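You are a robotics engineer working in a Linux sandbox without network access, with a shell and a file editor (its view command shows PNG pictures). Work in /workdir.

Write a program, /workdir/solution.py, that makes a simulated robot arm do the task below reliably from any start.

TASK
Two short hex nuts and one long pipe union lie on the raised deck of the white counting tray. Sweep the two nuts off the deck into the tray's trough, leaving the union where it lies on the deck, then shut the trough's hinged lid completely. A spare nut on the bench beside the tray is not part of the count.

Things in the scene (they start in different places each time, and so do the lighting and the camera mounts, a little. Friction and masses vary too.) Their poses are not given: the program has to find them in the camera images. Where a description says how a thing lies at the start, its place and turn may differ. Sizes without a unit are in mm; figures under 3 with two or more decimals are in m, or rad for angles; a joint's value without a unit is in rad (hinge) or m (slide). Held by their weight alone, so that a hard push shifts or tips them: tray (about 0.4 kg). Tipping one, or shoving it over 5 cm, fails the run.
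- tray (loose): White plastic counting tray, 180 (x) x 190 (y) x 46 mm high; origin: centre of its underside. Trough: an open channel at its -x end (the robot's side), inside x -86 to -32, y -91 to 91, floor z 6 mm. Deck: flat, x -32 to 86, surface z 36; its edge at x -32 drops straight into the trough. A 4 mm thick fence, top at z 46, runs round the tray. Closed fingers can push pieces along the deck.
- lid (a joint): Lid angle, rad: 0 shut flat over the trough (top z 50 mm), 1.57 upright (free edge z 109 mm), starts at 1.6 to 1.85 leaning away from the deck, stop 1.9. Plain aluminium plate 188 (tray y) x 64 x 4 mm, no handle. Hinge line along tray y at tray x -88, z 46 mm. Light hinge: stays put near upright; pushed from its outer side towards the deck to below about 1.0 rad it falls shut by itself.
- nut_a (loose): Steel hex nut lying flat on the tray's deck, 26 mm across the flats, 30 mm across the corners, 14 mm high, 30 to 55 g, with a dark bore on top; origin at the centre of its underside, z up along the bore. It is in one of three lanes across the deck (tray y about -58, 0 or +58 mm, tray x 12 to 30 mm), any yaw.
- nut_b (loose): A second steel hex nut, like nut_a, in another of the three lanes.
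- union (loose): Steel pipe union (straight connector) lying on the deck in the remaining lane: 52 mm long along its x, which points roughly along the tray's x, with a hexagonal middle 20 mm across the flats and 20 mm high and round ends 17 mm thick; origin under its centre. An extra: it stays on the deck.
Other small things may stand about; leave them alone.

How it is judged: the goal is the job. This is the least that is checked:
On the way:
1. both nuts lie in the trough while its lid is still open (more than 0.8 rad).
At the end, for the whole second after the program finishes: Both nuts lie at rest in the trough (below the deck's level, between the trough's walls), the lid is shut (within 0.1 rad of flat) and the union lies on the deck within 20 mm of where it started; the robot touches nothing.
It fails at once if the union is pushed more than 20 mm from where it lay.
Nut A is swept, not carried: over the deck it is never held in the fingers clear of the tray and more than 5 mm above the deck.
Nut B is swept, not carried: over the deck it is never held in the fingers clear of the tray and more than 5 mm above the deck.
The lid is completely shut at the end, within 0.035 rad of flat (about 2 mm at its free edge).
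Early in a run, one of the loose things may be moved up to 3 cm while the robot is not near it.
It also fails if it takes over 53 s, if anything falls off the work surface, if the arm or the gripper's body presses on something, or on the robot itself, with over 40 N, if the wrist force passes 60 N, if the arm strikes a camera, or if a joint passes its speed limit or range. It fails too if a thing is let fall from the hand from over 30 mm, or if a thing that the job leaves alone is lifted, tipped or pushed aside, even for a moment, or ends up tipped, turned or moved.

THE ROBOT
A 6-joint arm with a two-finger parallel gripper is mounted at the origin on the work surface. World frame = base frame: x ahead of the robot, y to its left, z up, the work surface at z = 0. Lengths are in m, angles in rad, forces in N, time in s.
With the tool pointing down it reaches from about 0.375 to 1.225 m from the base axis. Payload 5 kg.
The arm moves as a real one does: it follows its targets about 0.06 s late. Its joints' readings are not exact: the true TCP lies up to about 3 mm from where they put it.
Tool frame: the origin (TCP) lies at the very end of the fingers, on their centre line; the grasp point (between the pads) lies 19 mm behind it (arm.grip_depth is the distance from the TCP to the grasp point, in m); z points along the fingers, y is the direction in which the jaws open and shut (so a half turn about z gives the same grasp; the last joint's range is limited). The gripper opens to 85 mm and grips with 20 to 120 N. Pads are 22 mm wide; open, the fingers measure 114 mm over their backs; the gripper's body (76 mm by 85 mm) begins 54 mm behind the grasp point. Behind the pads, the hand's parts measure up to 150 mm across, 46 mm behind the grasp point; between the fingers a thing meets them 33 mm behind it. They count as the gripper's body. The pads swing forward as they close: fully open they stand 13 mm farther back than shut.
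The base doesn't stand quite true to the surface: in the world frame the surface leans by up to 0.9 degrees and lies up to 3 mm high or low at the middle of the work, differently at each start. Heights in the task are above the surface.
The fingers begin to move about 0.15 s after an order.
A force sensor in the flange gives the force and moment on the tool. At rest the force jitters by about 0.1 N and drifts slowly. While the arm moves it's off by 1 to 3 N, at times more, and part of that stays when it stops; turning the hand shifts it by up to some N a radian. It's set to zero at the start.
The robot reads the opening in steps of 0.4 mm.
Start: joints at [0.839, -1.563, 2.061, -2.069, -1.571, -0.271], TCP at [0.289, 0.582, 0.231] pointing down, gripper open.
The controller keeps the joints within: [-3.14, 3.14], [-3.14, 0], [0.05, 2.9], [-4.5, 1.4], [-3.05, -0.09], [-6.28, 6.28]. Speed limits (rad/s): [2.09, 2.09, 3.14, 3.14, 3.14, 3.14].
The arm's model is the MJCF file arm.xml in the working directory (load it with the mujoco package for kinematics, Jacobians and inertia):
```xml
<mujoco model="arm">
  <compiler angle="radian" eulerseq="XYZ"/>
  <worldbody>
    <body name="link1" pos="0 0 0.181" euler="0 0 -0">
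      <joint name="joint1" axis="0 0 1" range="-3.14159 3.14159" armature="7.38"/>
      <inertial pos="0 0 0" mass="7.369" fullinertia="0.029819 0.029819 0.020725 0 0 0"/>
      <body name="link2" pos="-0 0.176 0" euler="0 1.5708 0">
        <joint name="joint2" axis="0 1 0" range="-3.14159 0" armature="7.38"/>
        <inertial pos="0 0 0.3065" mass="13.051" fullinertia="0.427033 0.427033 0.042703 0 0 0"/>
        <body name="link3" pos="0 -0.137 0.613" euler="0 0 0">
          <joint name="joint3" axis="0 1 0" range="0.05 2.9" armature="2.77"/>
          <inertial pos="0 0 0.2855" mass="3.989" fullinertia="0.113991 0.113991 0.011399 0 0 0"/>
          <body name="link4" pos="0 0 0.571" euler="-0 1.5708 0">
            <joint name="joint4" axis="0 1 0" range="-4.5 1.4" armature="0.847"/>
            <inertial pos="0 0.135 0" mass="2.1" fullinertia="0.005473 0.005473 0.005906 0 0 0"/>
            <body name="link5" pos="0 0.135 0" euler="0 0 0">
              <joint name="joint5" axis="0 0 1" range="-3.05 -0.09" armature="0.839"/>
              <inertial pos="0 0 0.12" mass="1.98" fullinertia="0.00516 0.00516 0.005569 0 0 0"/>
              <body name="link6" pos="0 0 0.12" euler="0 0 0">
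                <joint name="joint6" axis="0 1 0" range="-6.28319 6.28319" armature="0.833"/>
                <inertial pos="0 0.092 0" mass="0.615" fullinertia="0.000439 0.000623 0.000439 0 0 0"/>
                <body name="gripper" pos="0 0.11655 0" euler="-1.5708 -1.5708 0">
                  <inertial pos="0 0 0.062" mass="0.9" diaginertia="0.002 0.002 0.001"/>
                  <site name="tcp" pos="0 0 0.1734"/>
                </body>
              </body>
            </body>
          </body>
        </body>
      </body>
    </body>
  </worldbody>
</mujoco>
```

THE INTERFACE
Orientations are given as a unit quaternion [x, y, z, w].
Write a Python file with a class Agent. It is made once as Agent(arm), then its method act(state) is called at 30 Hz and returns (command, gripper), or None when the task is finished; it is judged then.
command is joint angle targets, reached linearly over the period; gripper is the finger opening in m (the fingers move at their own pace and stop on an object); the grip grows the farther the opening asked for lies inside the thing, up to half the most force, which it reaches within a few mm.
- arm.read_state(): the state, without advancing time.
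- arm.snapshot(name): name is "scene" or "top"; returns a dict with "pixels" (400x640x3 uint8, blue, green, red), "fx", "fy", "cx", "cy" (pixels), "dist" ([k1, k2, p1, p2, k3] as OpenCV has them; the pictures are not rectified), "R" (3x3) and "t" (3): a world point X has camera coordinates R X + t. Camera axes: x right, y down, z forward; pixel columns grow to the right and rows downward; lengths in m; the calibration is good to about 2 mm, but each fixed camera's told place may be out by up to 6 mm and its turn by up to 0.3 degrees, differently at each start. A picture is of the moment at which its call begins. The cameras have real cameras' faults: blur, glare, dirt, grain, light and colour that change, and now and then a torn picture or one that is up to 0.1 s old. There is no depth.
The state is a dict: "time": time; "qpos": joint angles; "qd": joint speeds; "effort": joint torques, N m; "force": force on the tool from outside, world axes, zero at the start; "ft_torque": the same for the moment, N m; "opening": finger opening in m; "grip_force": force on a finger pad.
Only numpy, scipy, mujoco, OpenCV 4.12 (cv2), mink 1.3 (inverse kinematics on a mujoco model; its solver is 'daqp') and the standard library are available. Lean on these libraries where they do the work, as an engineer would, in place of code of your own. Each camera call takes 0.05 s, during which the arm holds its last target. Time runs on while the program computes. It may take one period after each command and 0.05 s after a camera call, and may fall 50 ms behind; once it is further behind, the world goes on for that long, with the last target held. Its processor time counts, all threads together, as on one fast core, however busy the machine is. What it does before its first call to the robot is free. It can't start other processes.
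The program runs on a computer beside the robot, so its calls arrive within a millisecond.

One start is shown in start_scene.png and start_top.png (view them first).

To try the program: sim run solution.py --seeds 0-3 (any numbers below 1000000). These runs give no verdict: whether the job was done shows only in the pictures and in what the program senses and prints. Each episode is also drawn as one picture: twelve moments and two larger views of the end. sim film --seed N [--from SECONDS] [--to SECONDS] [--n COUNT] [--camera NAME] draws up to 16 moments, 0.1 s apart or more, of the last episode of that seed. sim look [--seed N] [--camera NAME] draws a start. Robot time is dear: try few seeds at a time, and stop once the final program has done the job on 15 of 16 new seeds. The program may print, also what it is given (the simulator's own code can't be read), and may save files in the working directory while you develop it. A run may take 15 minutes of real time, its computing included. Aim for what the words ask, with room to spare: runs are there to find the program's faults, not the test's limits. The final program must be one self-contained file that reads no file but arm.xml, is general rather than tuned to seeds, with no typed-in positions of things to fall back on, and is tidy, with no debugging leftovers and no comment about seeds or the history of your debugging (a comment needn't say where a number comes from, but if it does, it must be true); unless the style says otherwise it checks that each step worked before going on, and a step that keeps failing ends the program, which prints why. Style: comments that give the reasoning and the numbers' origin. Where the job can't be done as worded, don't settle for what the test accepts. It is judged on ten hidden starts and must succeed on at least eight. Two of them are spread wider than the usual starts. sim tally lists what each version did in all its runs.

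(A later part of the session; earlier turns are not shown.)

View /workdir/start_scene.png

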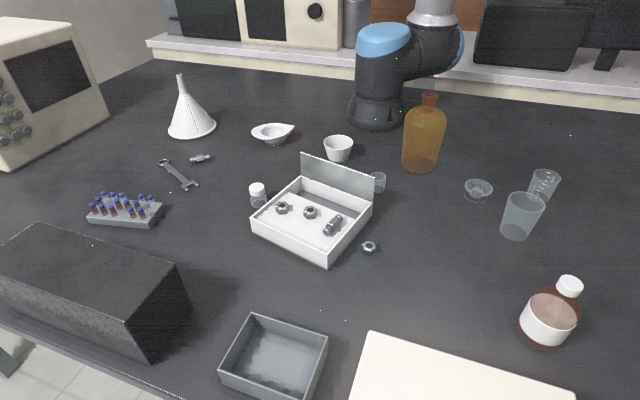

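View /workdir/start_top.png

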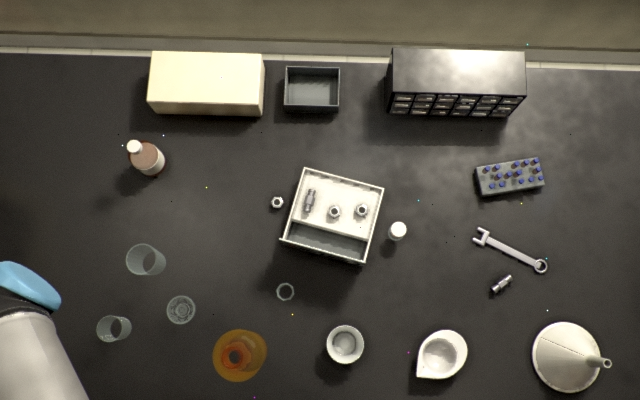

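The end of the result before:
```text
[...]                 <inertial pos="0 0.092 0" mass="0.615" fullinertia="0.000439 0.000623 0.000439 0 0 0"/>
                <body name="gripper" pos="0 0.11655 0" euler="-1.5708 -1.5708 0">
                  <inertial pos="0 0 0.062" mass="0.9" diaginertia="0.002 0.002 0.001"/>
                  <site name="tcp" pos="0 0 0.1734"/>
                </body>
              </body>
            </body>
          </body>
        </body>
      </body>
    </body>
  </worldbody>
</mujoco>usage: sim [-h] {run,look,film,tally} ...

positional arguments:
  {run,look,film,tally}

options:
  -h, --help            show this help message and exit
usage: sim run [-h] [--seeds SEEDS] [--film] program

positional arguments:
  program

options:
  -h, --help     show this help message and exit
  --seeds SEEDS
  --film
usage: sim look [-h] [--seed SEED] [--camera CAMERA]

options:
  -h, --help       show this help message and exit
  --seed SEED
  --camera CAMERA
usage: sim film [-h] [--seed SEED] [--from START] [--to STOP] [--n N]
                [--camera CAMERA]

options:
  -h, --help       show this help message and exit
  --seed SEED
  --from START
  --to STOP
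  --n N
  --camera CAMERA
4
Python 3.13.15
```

```bash
cd /workdir; mkdir -p data dev; cat > dev/grab.py <<'E'
import pickle, time, os
import numpy as np
class Agent:
    def __init__(s, arm):
        s.arm=arm
    def act(s, st):
        d={n:[s.arm.snapshot(n) for _ in range(4)] for n in ('top','scene')}
        k=len(os.listdir('/workdir/data'))
        pickle.dump(d,open(f'/workdir/data/g{k:03d}.pkl','wb'))
        print(k, st, s.arm.grip_depth, [a for a in dir(s.arm) if a[0]!='_'])
        for n in d: print(n,{k:v for k,v in d[n][0].items() if k!='pixels'})
        return None
E
time sim run dev/grab.py --seeds 0-1; ls pics data; sim look --seed 2; sim tally
```

```text
seed 0: ran (1.7 s)
  peaks (forces smoothed over 0.04 s; joint_speed as a share of its limit): {'wrist_N': 0.03, 'joint_speed': 0.0}
  printed:
    1 {'time': 0.0, 'qpos': array([ 0.83898206, -1.5633099 ,  2.06123425, -2.06879309, -1.57079887,
           -0.27104672]), 'qd': array([ 0.00180267, -0.00110964, -0.00354067, -0.00180704, -0.00307403,
           -0.00011053]), 'effort': array([-5.07655422e-02, -4.29197257e+01, -4.13451032e+01, -4.10734612e+00,
           -4.51101394e-03,  6.04114649e-03]), 'force': array([0., 0., 0.]), 'ft_torque': array([-3.09023476e-05, -4.34805904e-04,  2.63018613e-04]), 'grip_force': 0.0, 'opening': 0.08541} 0.0187 ['MotionError', 'grip_depth', 'read_state', 'snapshot']
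    top {'fx': 512.1111111111111, 'fy': 512.1111111111111, 'cx': 324.9444444444444, 'cy': 211.94444444444443, 'dist': array([-0.0057,  0.    ,  0.    ,  0.    ,  0.    ]), 'R': array([[-0.02580638, -0.9996116 , -0.01052071],
           [-0.97850577,  0.02741266, -0.20438935],
           [ 0.20459836,  0.00502003, -0.97883314]]), 't': array([-0.00424428,  0.54669224,  1.09081922])}
    scene {'fx': 361.84166666666664, 'fy': 361.3666666666667, 'cx': 319.43333333333334, 'cy': 198.23333333333332, 'dist': array([-0.05131,  0.06301, -0.00028,  0.00131, -0.0217 ]), 'R': array([[-0.37422402,  0.92720898,  0.01548872],
           [ 0.62080535,  0.26289627, -0.73857042],
           [-0.68888105, -0.26677531, -0.67399839]]), 't': array([ 0.20217952, -0.28950876,  1.15265757])}
seed 1: ran (1.7 s)
  peaks (forces smoothed over 0.04 s; joint_speed as a share of its limit): {'wrist_N': 0.06, 'joint_speed': 0.0}
  printed:
    0 {'time': 0.0, 'qpos': array([ 0.8390038 , -1.56328979,  2.06120396, -2.06881481, -1.57079269,
           -0.27098907]), 'qd': array([-0.00076061,  0.00063961, -0.00334455, -0.0001749 ,  0.00398579,
            0.00353443]), 'effort': array([-6.70660568e-01, -4.18207238e+01, -4.16703502e+01, -4.13588261e+00,
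            6.23838987e-03,  1.40597343e-02]), 'force': array([0., 0., 0.]), 'ft_torque': array([0.00503965, 0.00335957, 0.00189899]), 'grip_force': 0.0, 'opening': 0.08541} 0.0187 ['MotionError', 'grip_depth', 'read_state', 'snapshot']
    top {'fx': 512.1111111111111, 'fy': 512.1111111111111, 'cx': 324.9444444444444, 'cy': 211.94444444444443, 'dist': array([-0.0057,  0.    ,  0.    ,  0.    ,  0.    ]), 'R': array([[-4.04746039e-02, -9.99147207e-01, -8.16489604e-03],
           [-9.78849505e-01,  4.12897713e-02, -2.00371657e-01],
           [ 2.00537908e-01, -1.17758997e-04, -9.79685936e-01]]), 't': array([0.0190034 , 0.54292815, 1.11436116])}
    scene {'fx': 361.84166666666664, 'fy': 361.3666666666667, 'cx': 319.43333333333334, 'cy': 198.23333333333332, 'dist': array([-0.05131,  0.06301, -0.00028,  0.00131, -0.0217 ]), 'R': array([[-0.3226542 ,  0.94645702,  0.01064817],
           [ 0.60689944,  0.21550323, -0.7650042 ],
           [-0.72633831, -0.24036945, -0.64393725]]), 't': array([ 0.16588116, -0.29052144,  1.14080764])}
2 run
data:
g000.pkl
g001.pkl

pics:
picture: /workdir/pics/look_1.png
version 1, dev/grab.py: 2 runs, on seeds 0-1; peak wrist force 0 N, highest fall 0 mm, largest shift of a thing to be left alone 0 mm
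The program as it stands hasn't run.

real	0m19.495s
user	0m0.063s
sys	0m0.031s
```

View /workdir/pics/look_1.png

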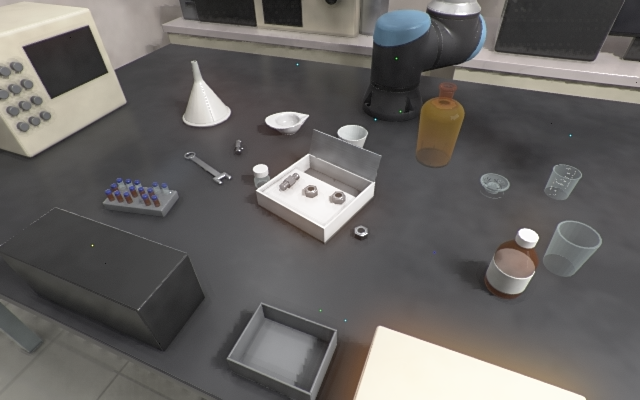

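```bash
cd /workdir; mv data/g001.pkl data/s0.pkl; mv data/g000.pkl data/s1.pkl; cat > dev/grab.py <<'E'
import pickle, time, os
import numpy as np
class Agent:
    def __init__(s, arm):
        s.arm=arm
    def act(s, st):
        d={n:[s.arm.snapshot(n) for _ in range(4)] for n in ('top','scene')}
        k='%08d'%(int(abs(d['top'][0]['t'][0])*1e11)%10**8)
        pickle.dump(d,open(f'/workdir/data/g{k}.pkl','wb'))
        print('FILE',k)
        return None
E
sim run dev/grab.py --seeds 2-15 > log.txt; python - <<'E'
import re,os
for s,k in re.findall(r'seed (\d+):.*?FILE (\d+)',open('log.txt').read(),re.S): os.rename(f'data/g{k}.pkl',f'data/s{s}.pkl')
import pickle,cv2,numpy as np
for cam,(x0,y0,w,h) in dict(top=(210,100,240,220),scene=(200,100,240,220)).items():
    T=[]
    for s in range(16):
        d=pickle.load(open(f'data/s{s}.pkl','rb'))
        im=cv2.resize(d[cam][0]['pixels'][y0:y0+h,x0:x0+w],None,fx=2,fy=2,interpolation=cv2.INTER_CUBIC)
        cv2.putText(im,str(s),(5,20),0,.7,(0,255,255),2);T.append(im)
    cv2.imwrite(f'pics/m_{cam}.png',np.vstack([np.hstack(T[i:i+4]) for i in range(0,16,4)]))
E
```

View /workdir/pics/m_top.png

View /workdir/pics/m_scene.png

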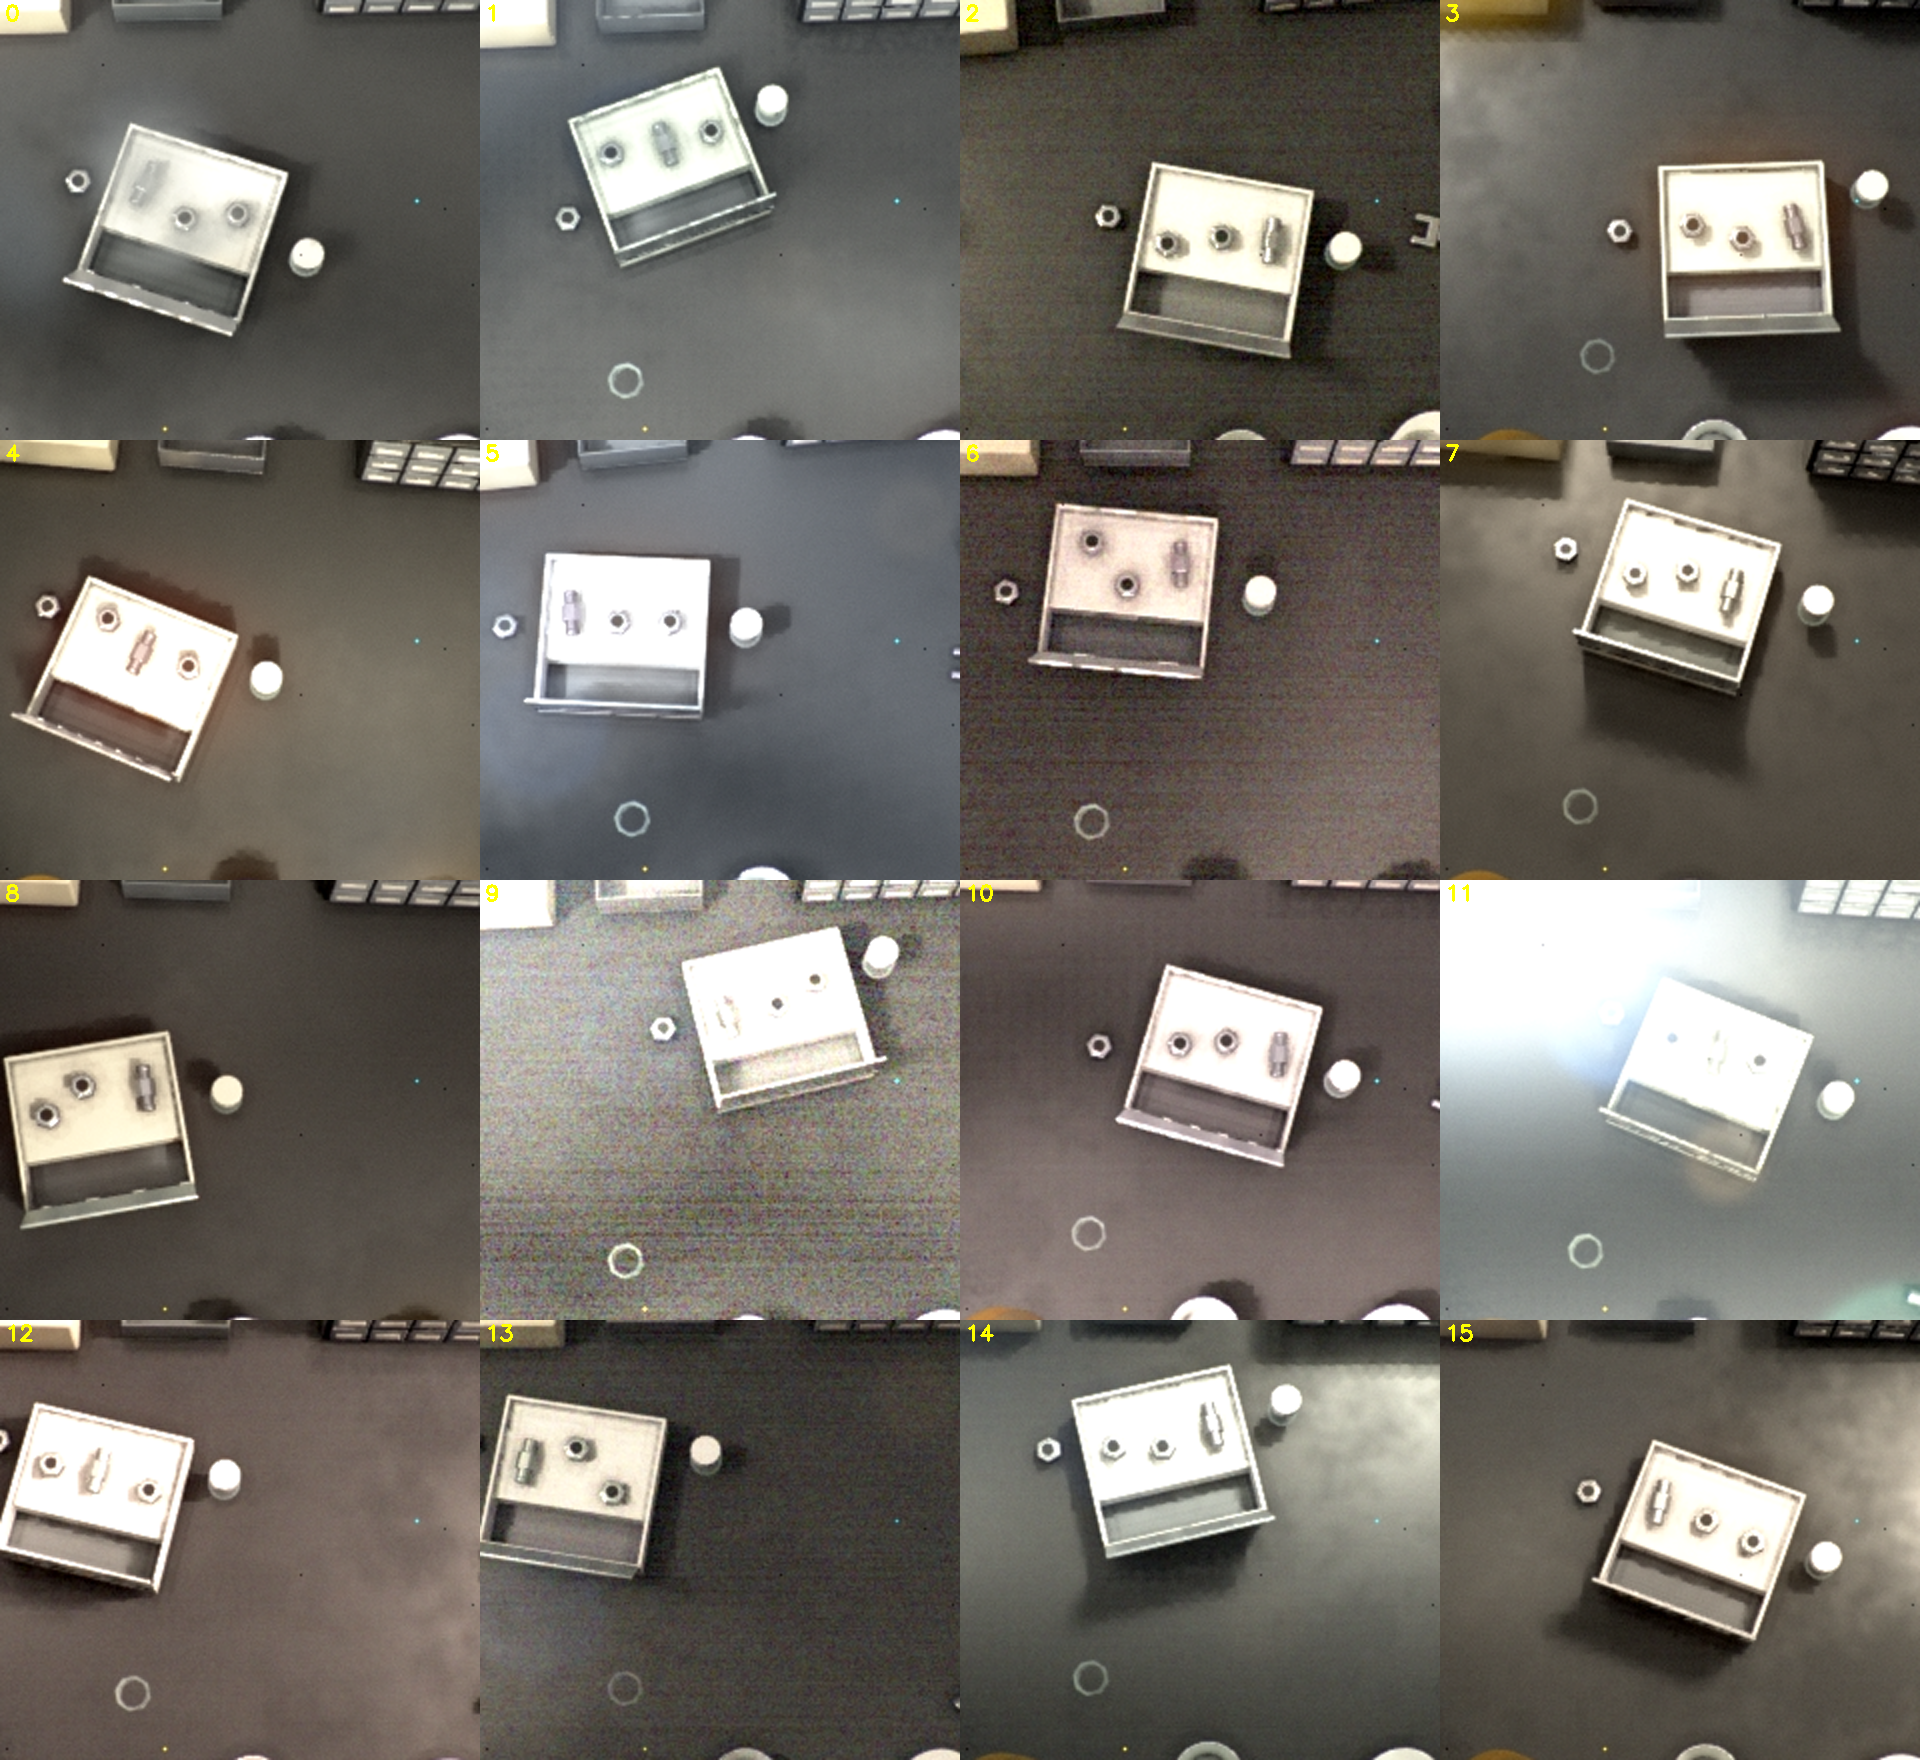

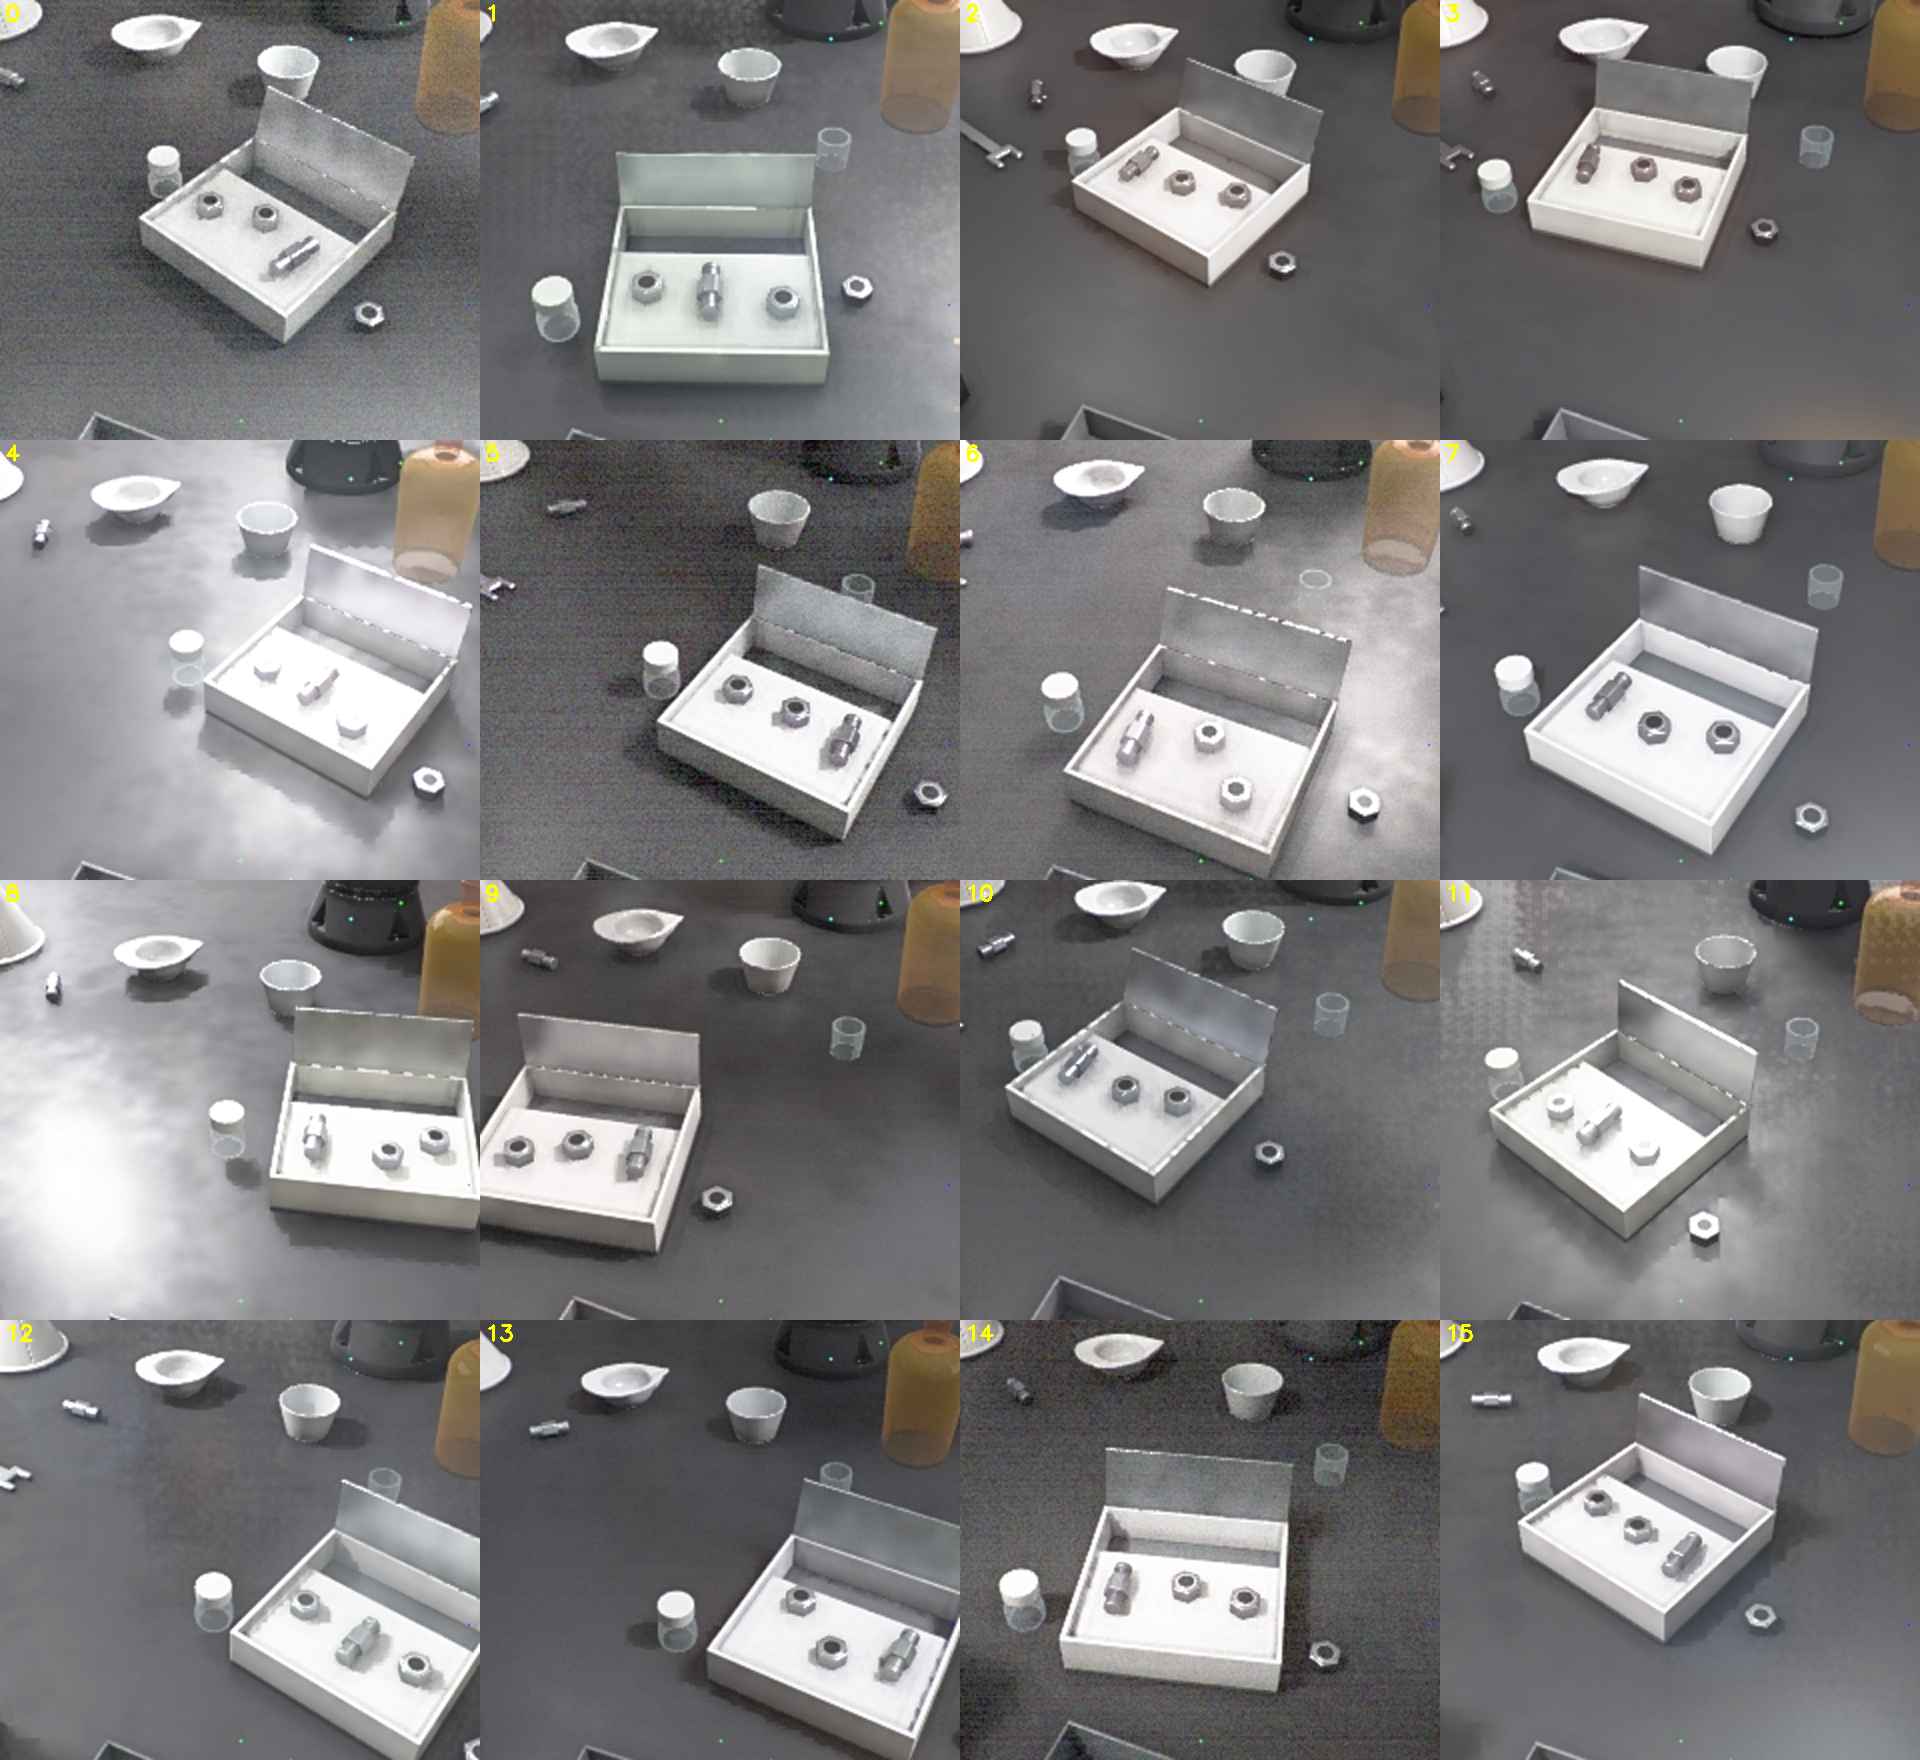

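```bash
cd /workdir; cat > dev/vis.py <<'E'
import numpy as np, cv2
from scipy.optimize import minimize
from scipy.ndimage import map_coordinates
HX,HY,FZ,DZ,EDGE=.090,.095,.046,.036,-.032
def rot(a): return np.array([[np.cos(a),-np.sin(a),0],[np.sin(a),np.cos(a),0],[0,0,1]])
def to_world(p,P): return np.asarray(P)@rot(p[2]).T+[p[0],p[1],0]
def to_tray(p,P): return (np.asarray(P)-[p[0],p[1],0])@rot(p[2])
class View:
    def __init__(s,shots):
        s.c=c=shots[0]
        s.grey=np.median([cv2.cvtColor(x['pixels'],cv2.COLOR_BGR2GRAY) for x in shots],axis=0).astype(np.float32)
        s.eye=-c['R'].T@c['t']
    def project(s,P):
        c=s.c;Q=P@c['R'].T+c['t'];x=Q[...,0]/Q[...,2];y=Q[...,1]/Q[...,2]
        k1,k2,p1,p2,k3=c['dist'];r=np.minimum(x*x+y*y,1.5);k=1+r*(k1+r*(k2+r*k3))
        return np.stack([c['fx']*(x*k+2*p1*x*y+p2*(r+2*x*x))+c['cx'],c['fy']*(y*k+p1*(r+2*y*y)+2*p2*x*y)+c['cy']],-1)
    def sample(s,P,img=None):
        uv=s.project(P).astype(np.float32)
        return cv2.remap(s.grey if img is None else img,uv,None,cv2.INTER_CUBIC,borderMode=cv2.BORDER_REPLICATE)
def edges(eye):
    """(start,end,normal towards the bright side)"""
    E=[]
    z=0 if eye[0]>HX else FZ
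    E.append(((HX,-HY,z),(HX,HY,z),(-1,0,0)))
    for s in(-1,1):
        z=0 if s*eye[1]>HY else FZ
        E.append(((-.07,s*HY,z),(HX,s*HY,z),(0,-s,0)))
    z=DZ if eye[0]>EDGE else DZ
    E.append(((EDGE,-.08,z),(EDGE,.08,z),(1,0,0)))
    P=np.concatenate([np.linspace(a,b,40)[1:-1] for a,b,n in E]);N=np.concatenate([np.tile(n,(38,1)) for a,b,n in E])
    return P,N.astype(float)
def grid(xs,ys,z):
    X,Y=np.meshgrid(xs,ys,indexing='ij');return np.stack([X,Y,np.full_like(X,z)],-1)
def coarse(v):
    st=.004;xs=np.arange(.25,1.0,st);ys=np.arange(-.45,.45,st);F={}
    for z in(0,DZ,FZ):
        im=cv2.GaussianBlur(v.sample(grid(xs,ys,z),cv2.GaussianBlur(v.grey,(0,0),.7)),(0,0),1.0)
        g=np.stack(np.gradient(im),-1);F[z]=g/(np.linalg.norm(g,axis=-1,keepdims=True)+4)
    h=34;out=[]
    for yaw in np.radians(np.arange(-60,61,4)):
        P,N=edges(to_tray((xs.mean(),0,yaw),v.eye));P=P@rot(yaw).T;N=N@rot(yaw).T
        S=0
        for p,n in zip(P[::3],N[::3]):
            i,j=np.round(p[:2]/st).astype(int)+h
            f=F[min(F,key=lambda z:abs(z-p[2]))][i:i+len(xs)-2*h,j:j+len(ys)-2*h]
            S=S+f[...,0]*np.float32(n[0])+f[...,1]*np.float32(n[1])
        i,j=np.unravel_index(S.argmax(),S.shape);out.append((S.max()/len(P[::3]),xs[i+h],ys[j+h],yaw))
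    return sorted(out,reverse=True)
def refine(v,p0):
    P,N=edges(to_tray(p0,v.eye));p=np.array(p0)
    for sig,d in((2.,.004),(.7,.0015)):
        im=cv2.GaussianBlur(v.grey,(0,0),sig);Q=np.stack([P+N*d,P-N*d])
        def cost(u):
            a=v.sample(to_world(p+u*[1e-3,1e-3,1e-2],Q),im);g=a[0]-a[1]
            return -np.mean(g/(abs(g)+25))
        r=minimize(cost,np.zeros(3),method='Nelder-Mead',options=dict(initial_simplex=np.vstack([np.zeros(3),np.eye(3)*d*1e3]),xatol=.1,fatol=1e-3))
        p=p+r.x*[1e-3,1e-3,1e-2]
    return p,-r.fun
if __name__=='__main__':
    import pickle,time
    T={'top':[],'scene':[]}
    for s in range(16):
        d=pickle.load(open(f'data/s{s}.pkl','rb'));o=f'{s:2d}';ps=[]
        for n in d:
            t=time.time();v=View(d[n][:3]);c=coarse(v);t1=time.time();p,sc=refine(v,c[0][1:]);ps.append(p)
            o+=f' | {n} c{c[0][0]:.2f} {np.round(p*[1e3,1e3,57.3],1)} {sc:.2f} t{t1-t:.2f} {time.time()-t1:.2f}'
            im=v.sample(to_world(p,grid(np.arange(.12,-.12,-.0005),np.arange(.12,-.12,-.0005),.046)))
            im=cv2.cvtColor(np.clip(im,0,255).astype(np.uint8),cv2.COLOR_GRAY2BGR)
            cv2.rectangle(im,(50,60),(430,420),(0,0,255),1);cv2.putText(im,str(s),(5,20),0,.7,(0,255,255),2);T[n].append(im)
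        print(o,np.round((ps[1]-ps[0])*[1e3,1e3,57.3],1))
    for n in T: cv2.imwrite(f'pics/m_{n}.png',np.vstack([np.hstack(T[n][i:i+4]) for i in range(0,16,4)]))
E
python dev/vis.py
```

View /workdir/pics/m_top.png

View /workdir/pics/m_scene.png

```text
 0 | top c0.89 [554.6  35.4 -19.6] 0.74 t0.26 0.03 | scene c0.86 [535.4  29.2 -19.2] 0.66 t0.24 0.03 [-19.2  -6.2   0.4]
 1 | top c0.89 [621.4  41.6  18.1] 0.76 t0.21 0.03 | scene c0.83 [630.3  33.3  18.1] 0.65 t0.28 0.04 [ 8.9 -8.3  0. ]
 2 | top c0.91 [516.9 -46.1 -16.4] 0.79 t0.24 0.03 | scene c0.83 [509.7 -41.7 -15.8] 0.49 t0.18 0.03 [-7.2  4.4  0.7]
 3 | top c0.89 [511.2 -76.7   3.2] 0.78 t0.26 0.03 | scene c0.85 [512.7 -71.2   2.8] 0.59 t0.25 0.04 [ 1.5  5.5 -0.4]
 4 | top c0.93 [525.5 114.2 -17.1] 0.78 t0.23 0.03 | scene c0.67 [516.6 111.9 -16.8] 0.45 t0.22 0.04 [-8.8 -2.3  0.3]
 5 | top c0.89 [586.1  81.7  -9. ] 0.68 t0.23 0.03 | scene c0.87 [585.7  79.5  -8. ] 0.72 t0.17 0.02 [-0.4 -2.3  1. ]
 6 | top c0.90 [645.1  52.8  -4.8] 0.78 t0.18 0.02 | scene c0.83 [645.   51.5  -4.1] 0.59 t0.18 0.02 [-0.2 -1.2  0.8]
 7 | top c0.85 [631.3   3.9 -11. ] 0.72 t0.18 0.04 | scene c0.89 [624.8   4.8 -10.9] 0.72 t0.31 0.03 [-6.5  1.   0. ]
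 8 | top c0.89 [524.  124.1  11.4] 0.77 t0.22 0.03 | scene c0.76 [527.2 126.3  11.2] 0.67 t0.20 0.03 [ 3.2  2.2 -0.1]
 9 | top c0.86 [659.8 -96.7  10.9] 0.59 t0.19 0.03 | scene c0.86 [650.7 -95.4  11.2] 0.66 t0.22 0.03 [-9.1  1.3  0.3]
10 | top c0.90 [581.7 -59.2 -14.4] 0.77 t0.22 0.04 | scene c0.84 [580.4 -56.  -13.7] 0.61 t0.28 0.03 [-1.3  3.2  0.8]
11 | top c0.76 [578.6 -38.4 -18.6] 0.47 t0.19 0.03 | scene c0.73 [582.5 -42.9 -18.7] 0.50 t0.21 0.04 [ 3.9 -4.5 -0.1]
12 | top c0.91 [603.4 143.6 -12.9] 0.78 t0.25 0.04 | scene c0.86 [603.1 141.2 -13.3] 0.59 t0.30 0.04 [-0.4 -2.4 -0.3]
13 | top c0.87 [621.7 156.6  -9.8] 0.76 t0.21 0.03 | scene c0.83 [610.4 152.5  -9.3] 0.66 t0.21 0.03 [-11.3  -4.1   0.5]
14 | top c0.90 [630.8  14.7  14.7] 0.73 t0.26 0.03 | scene c0.88 [629.4  11.6  14.5] 0.69 t0.22 0.04 [-1.4 -3.2 -0.3]
15 | top c0.90 [541.5 -29.2 -18.3] 0.78 t0.22 0.03 | scene c0.83 [543.4 -30.  -18. ] 0.47 t0.20 0.03 [ 2.  -0.9  0.3]
```

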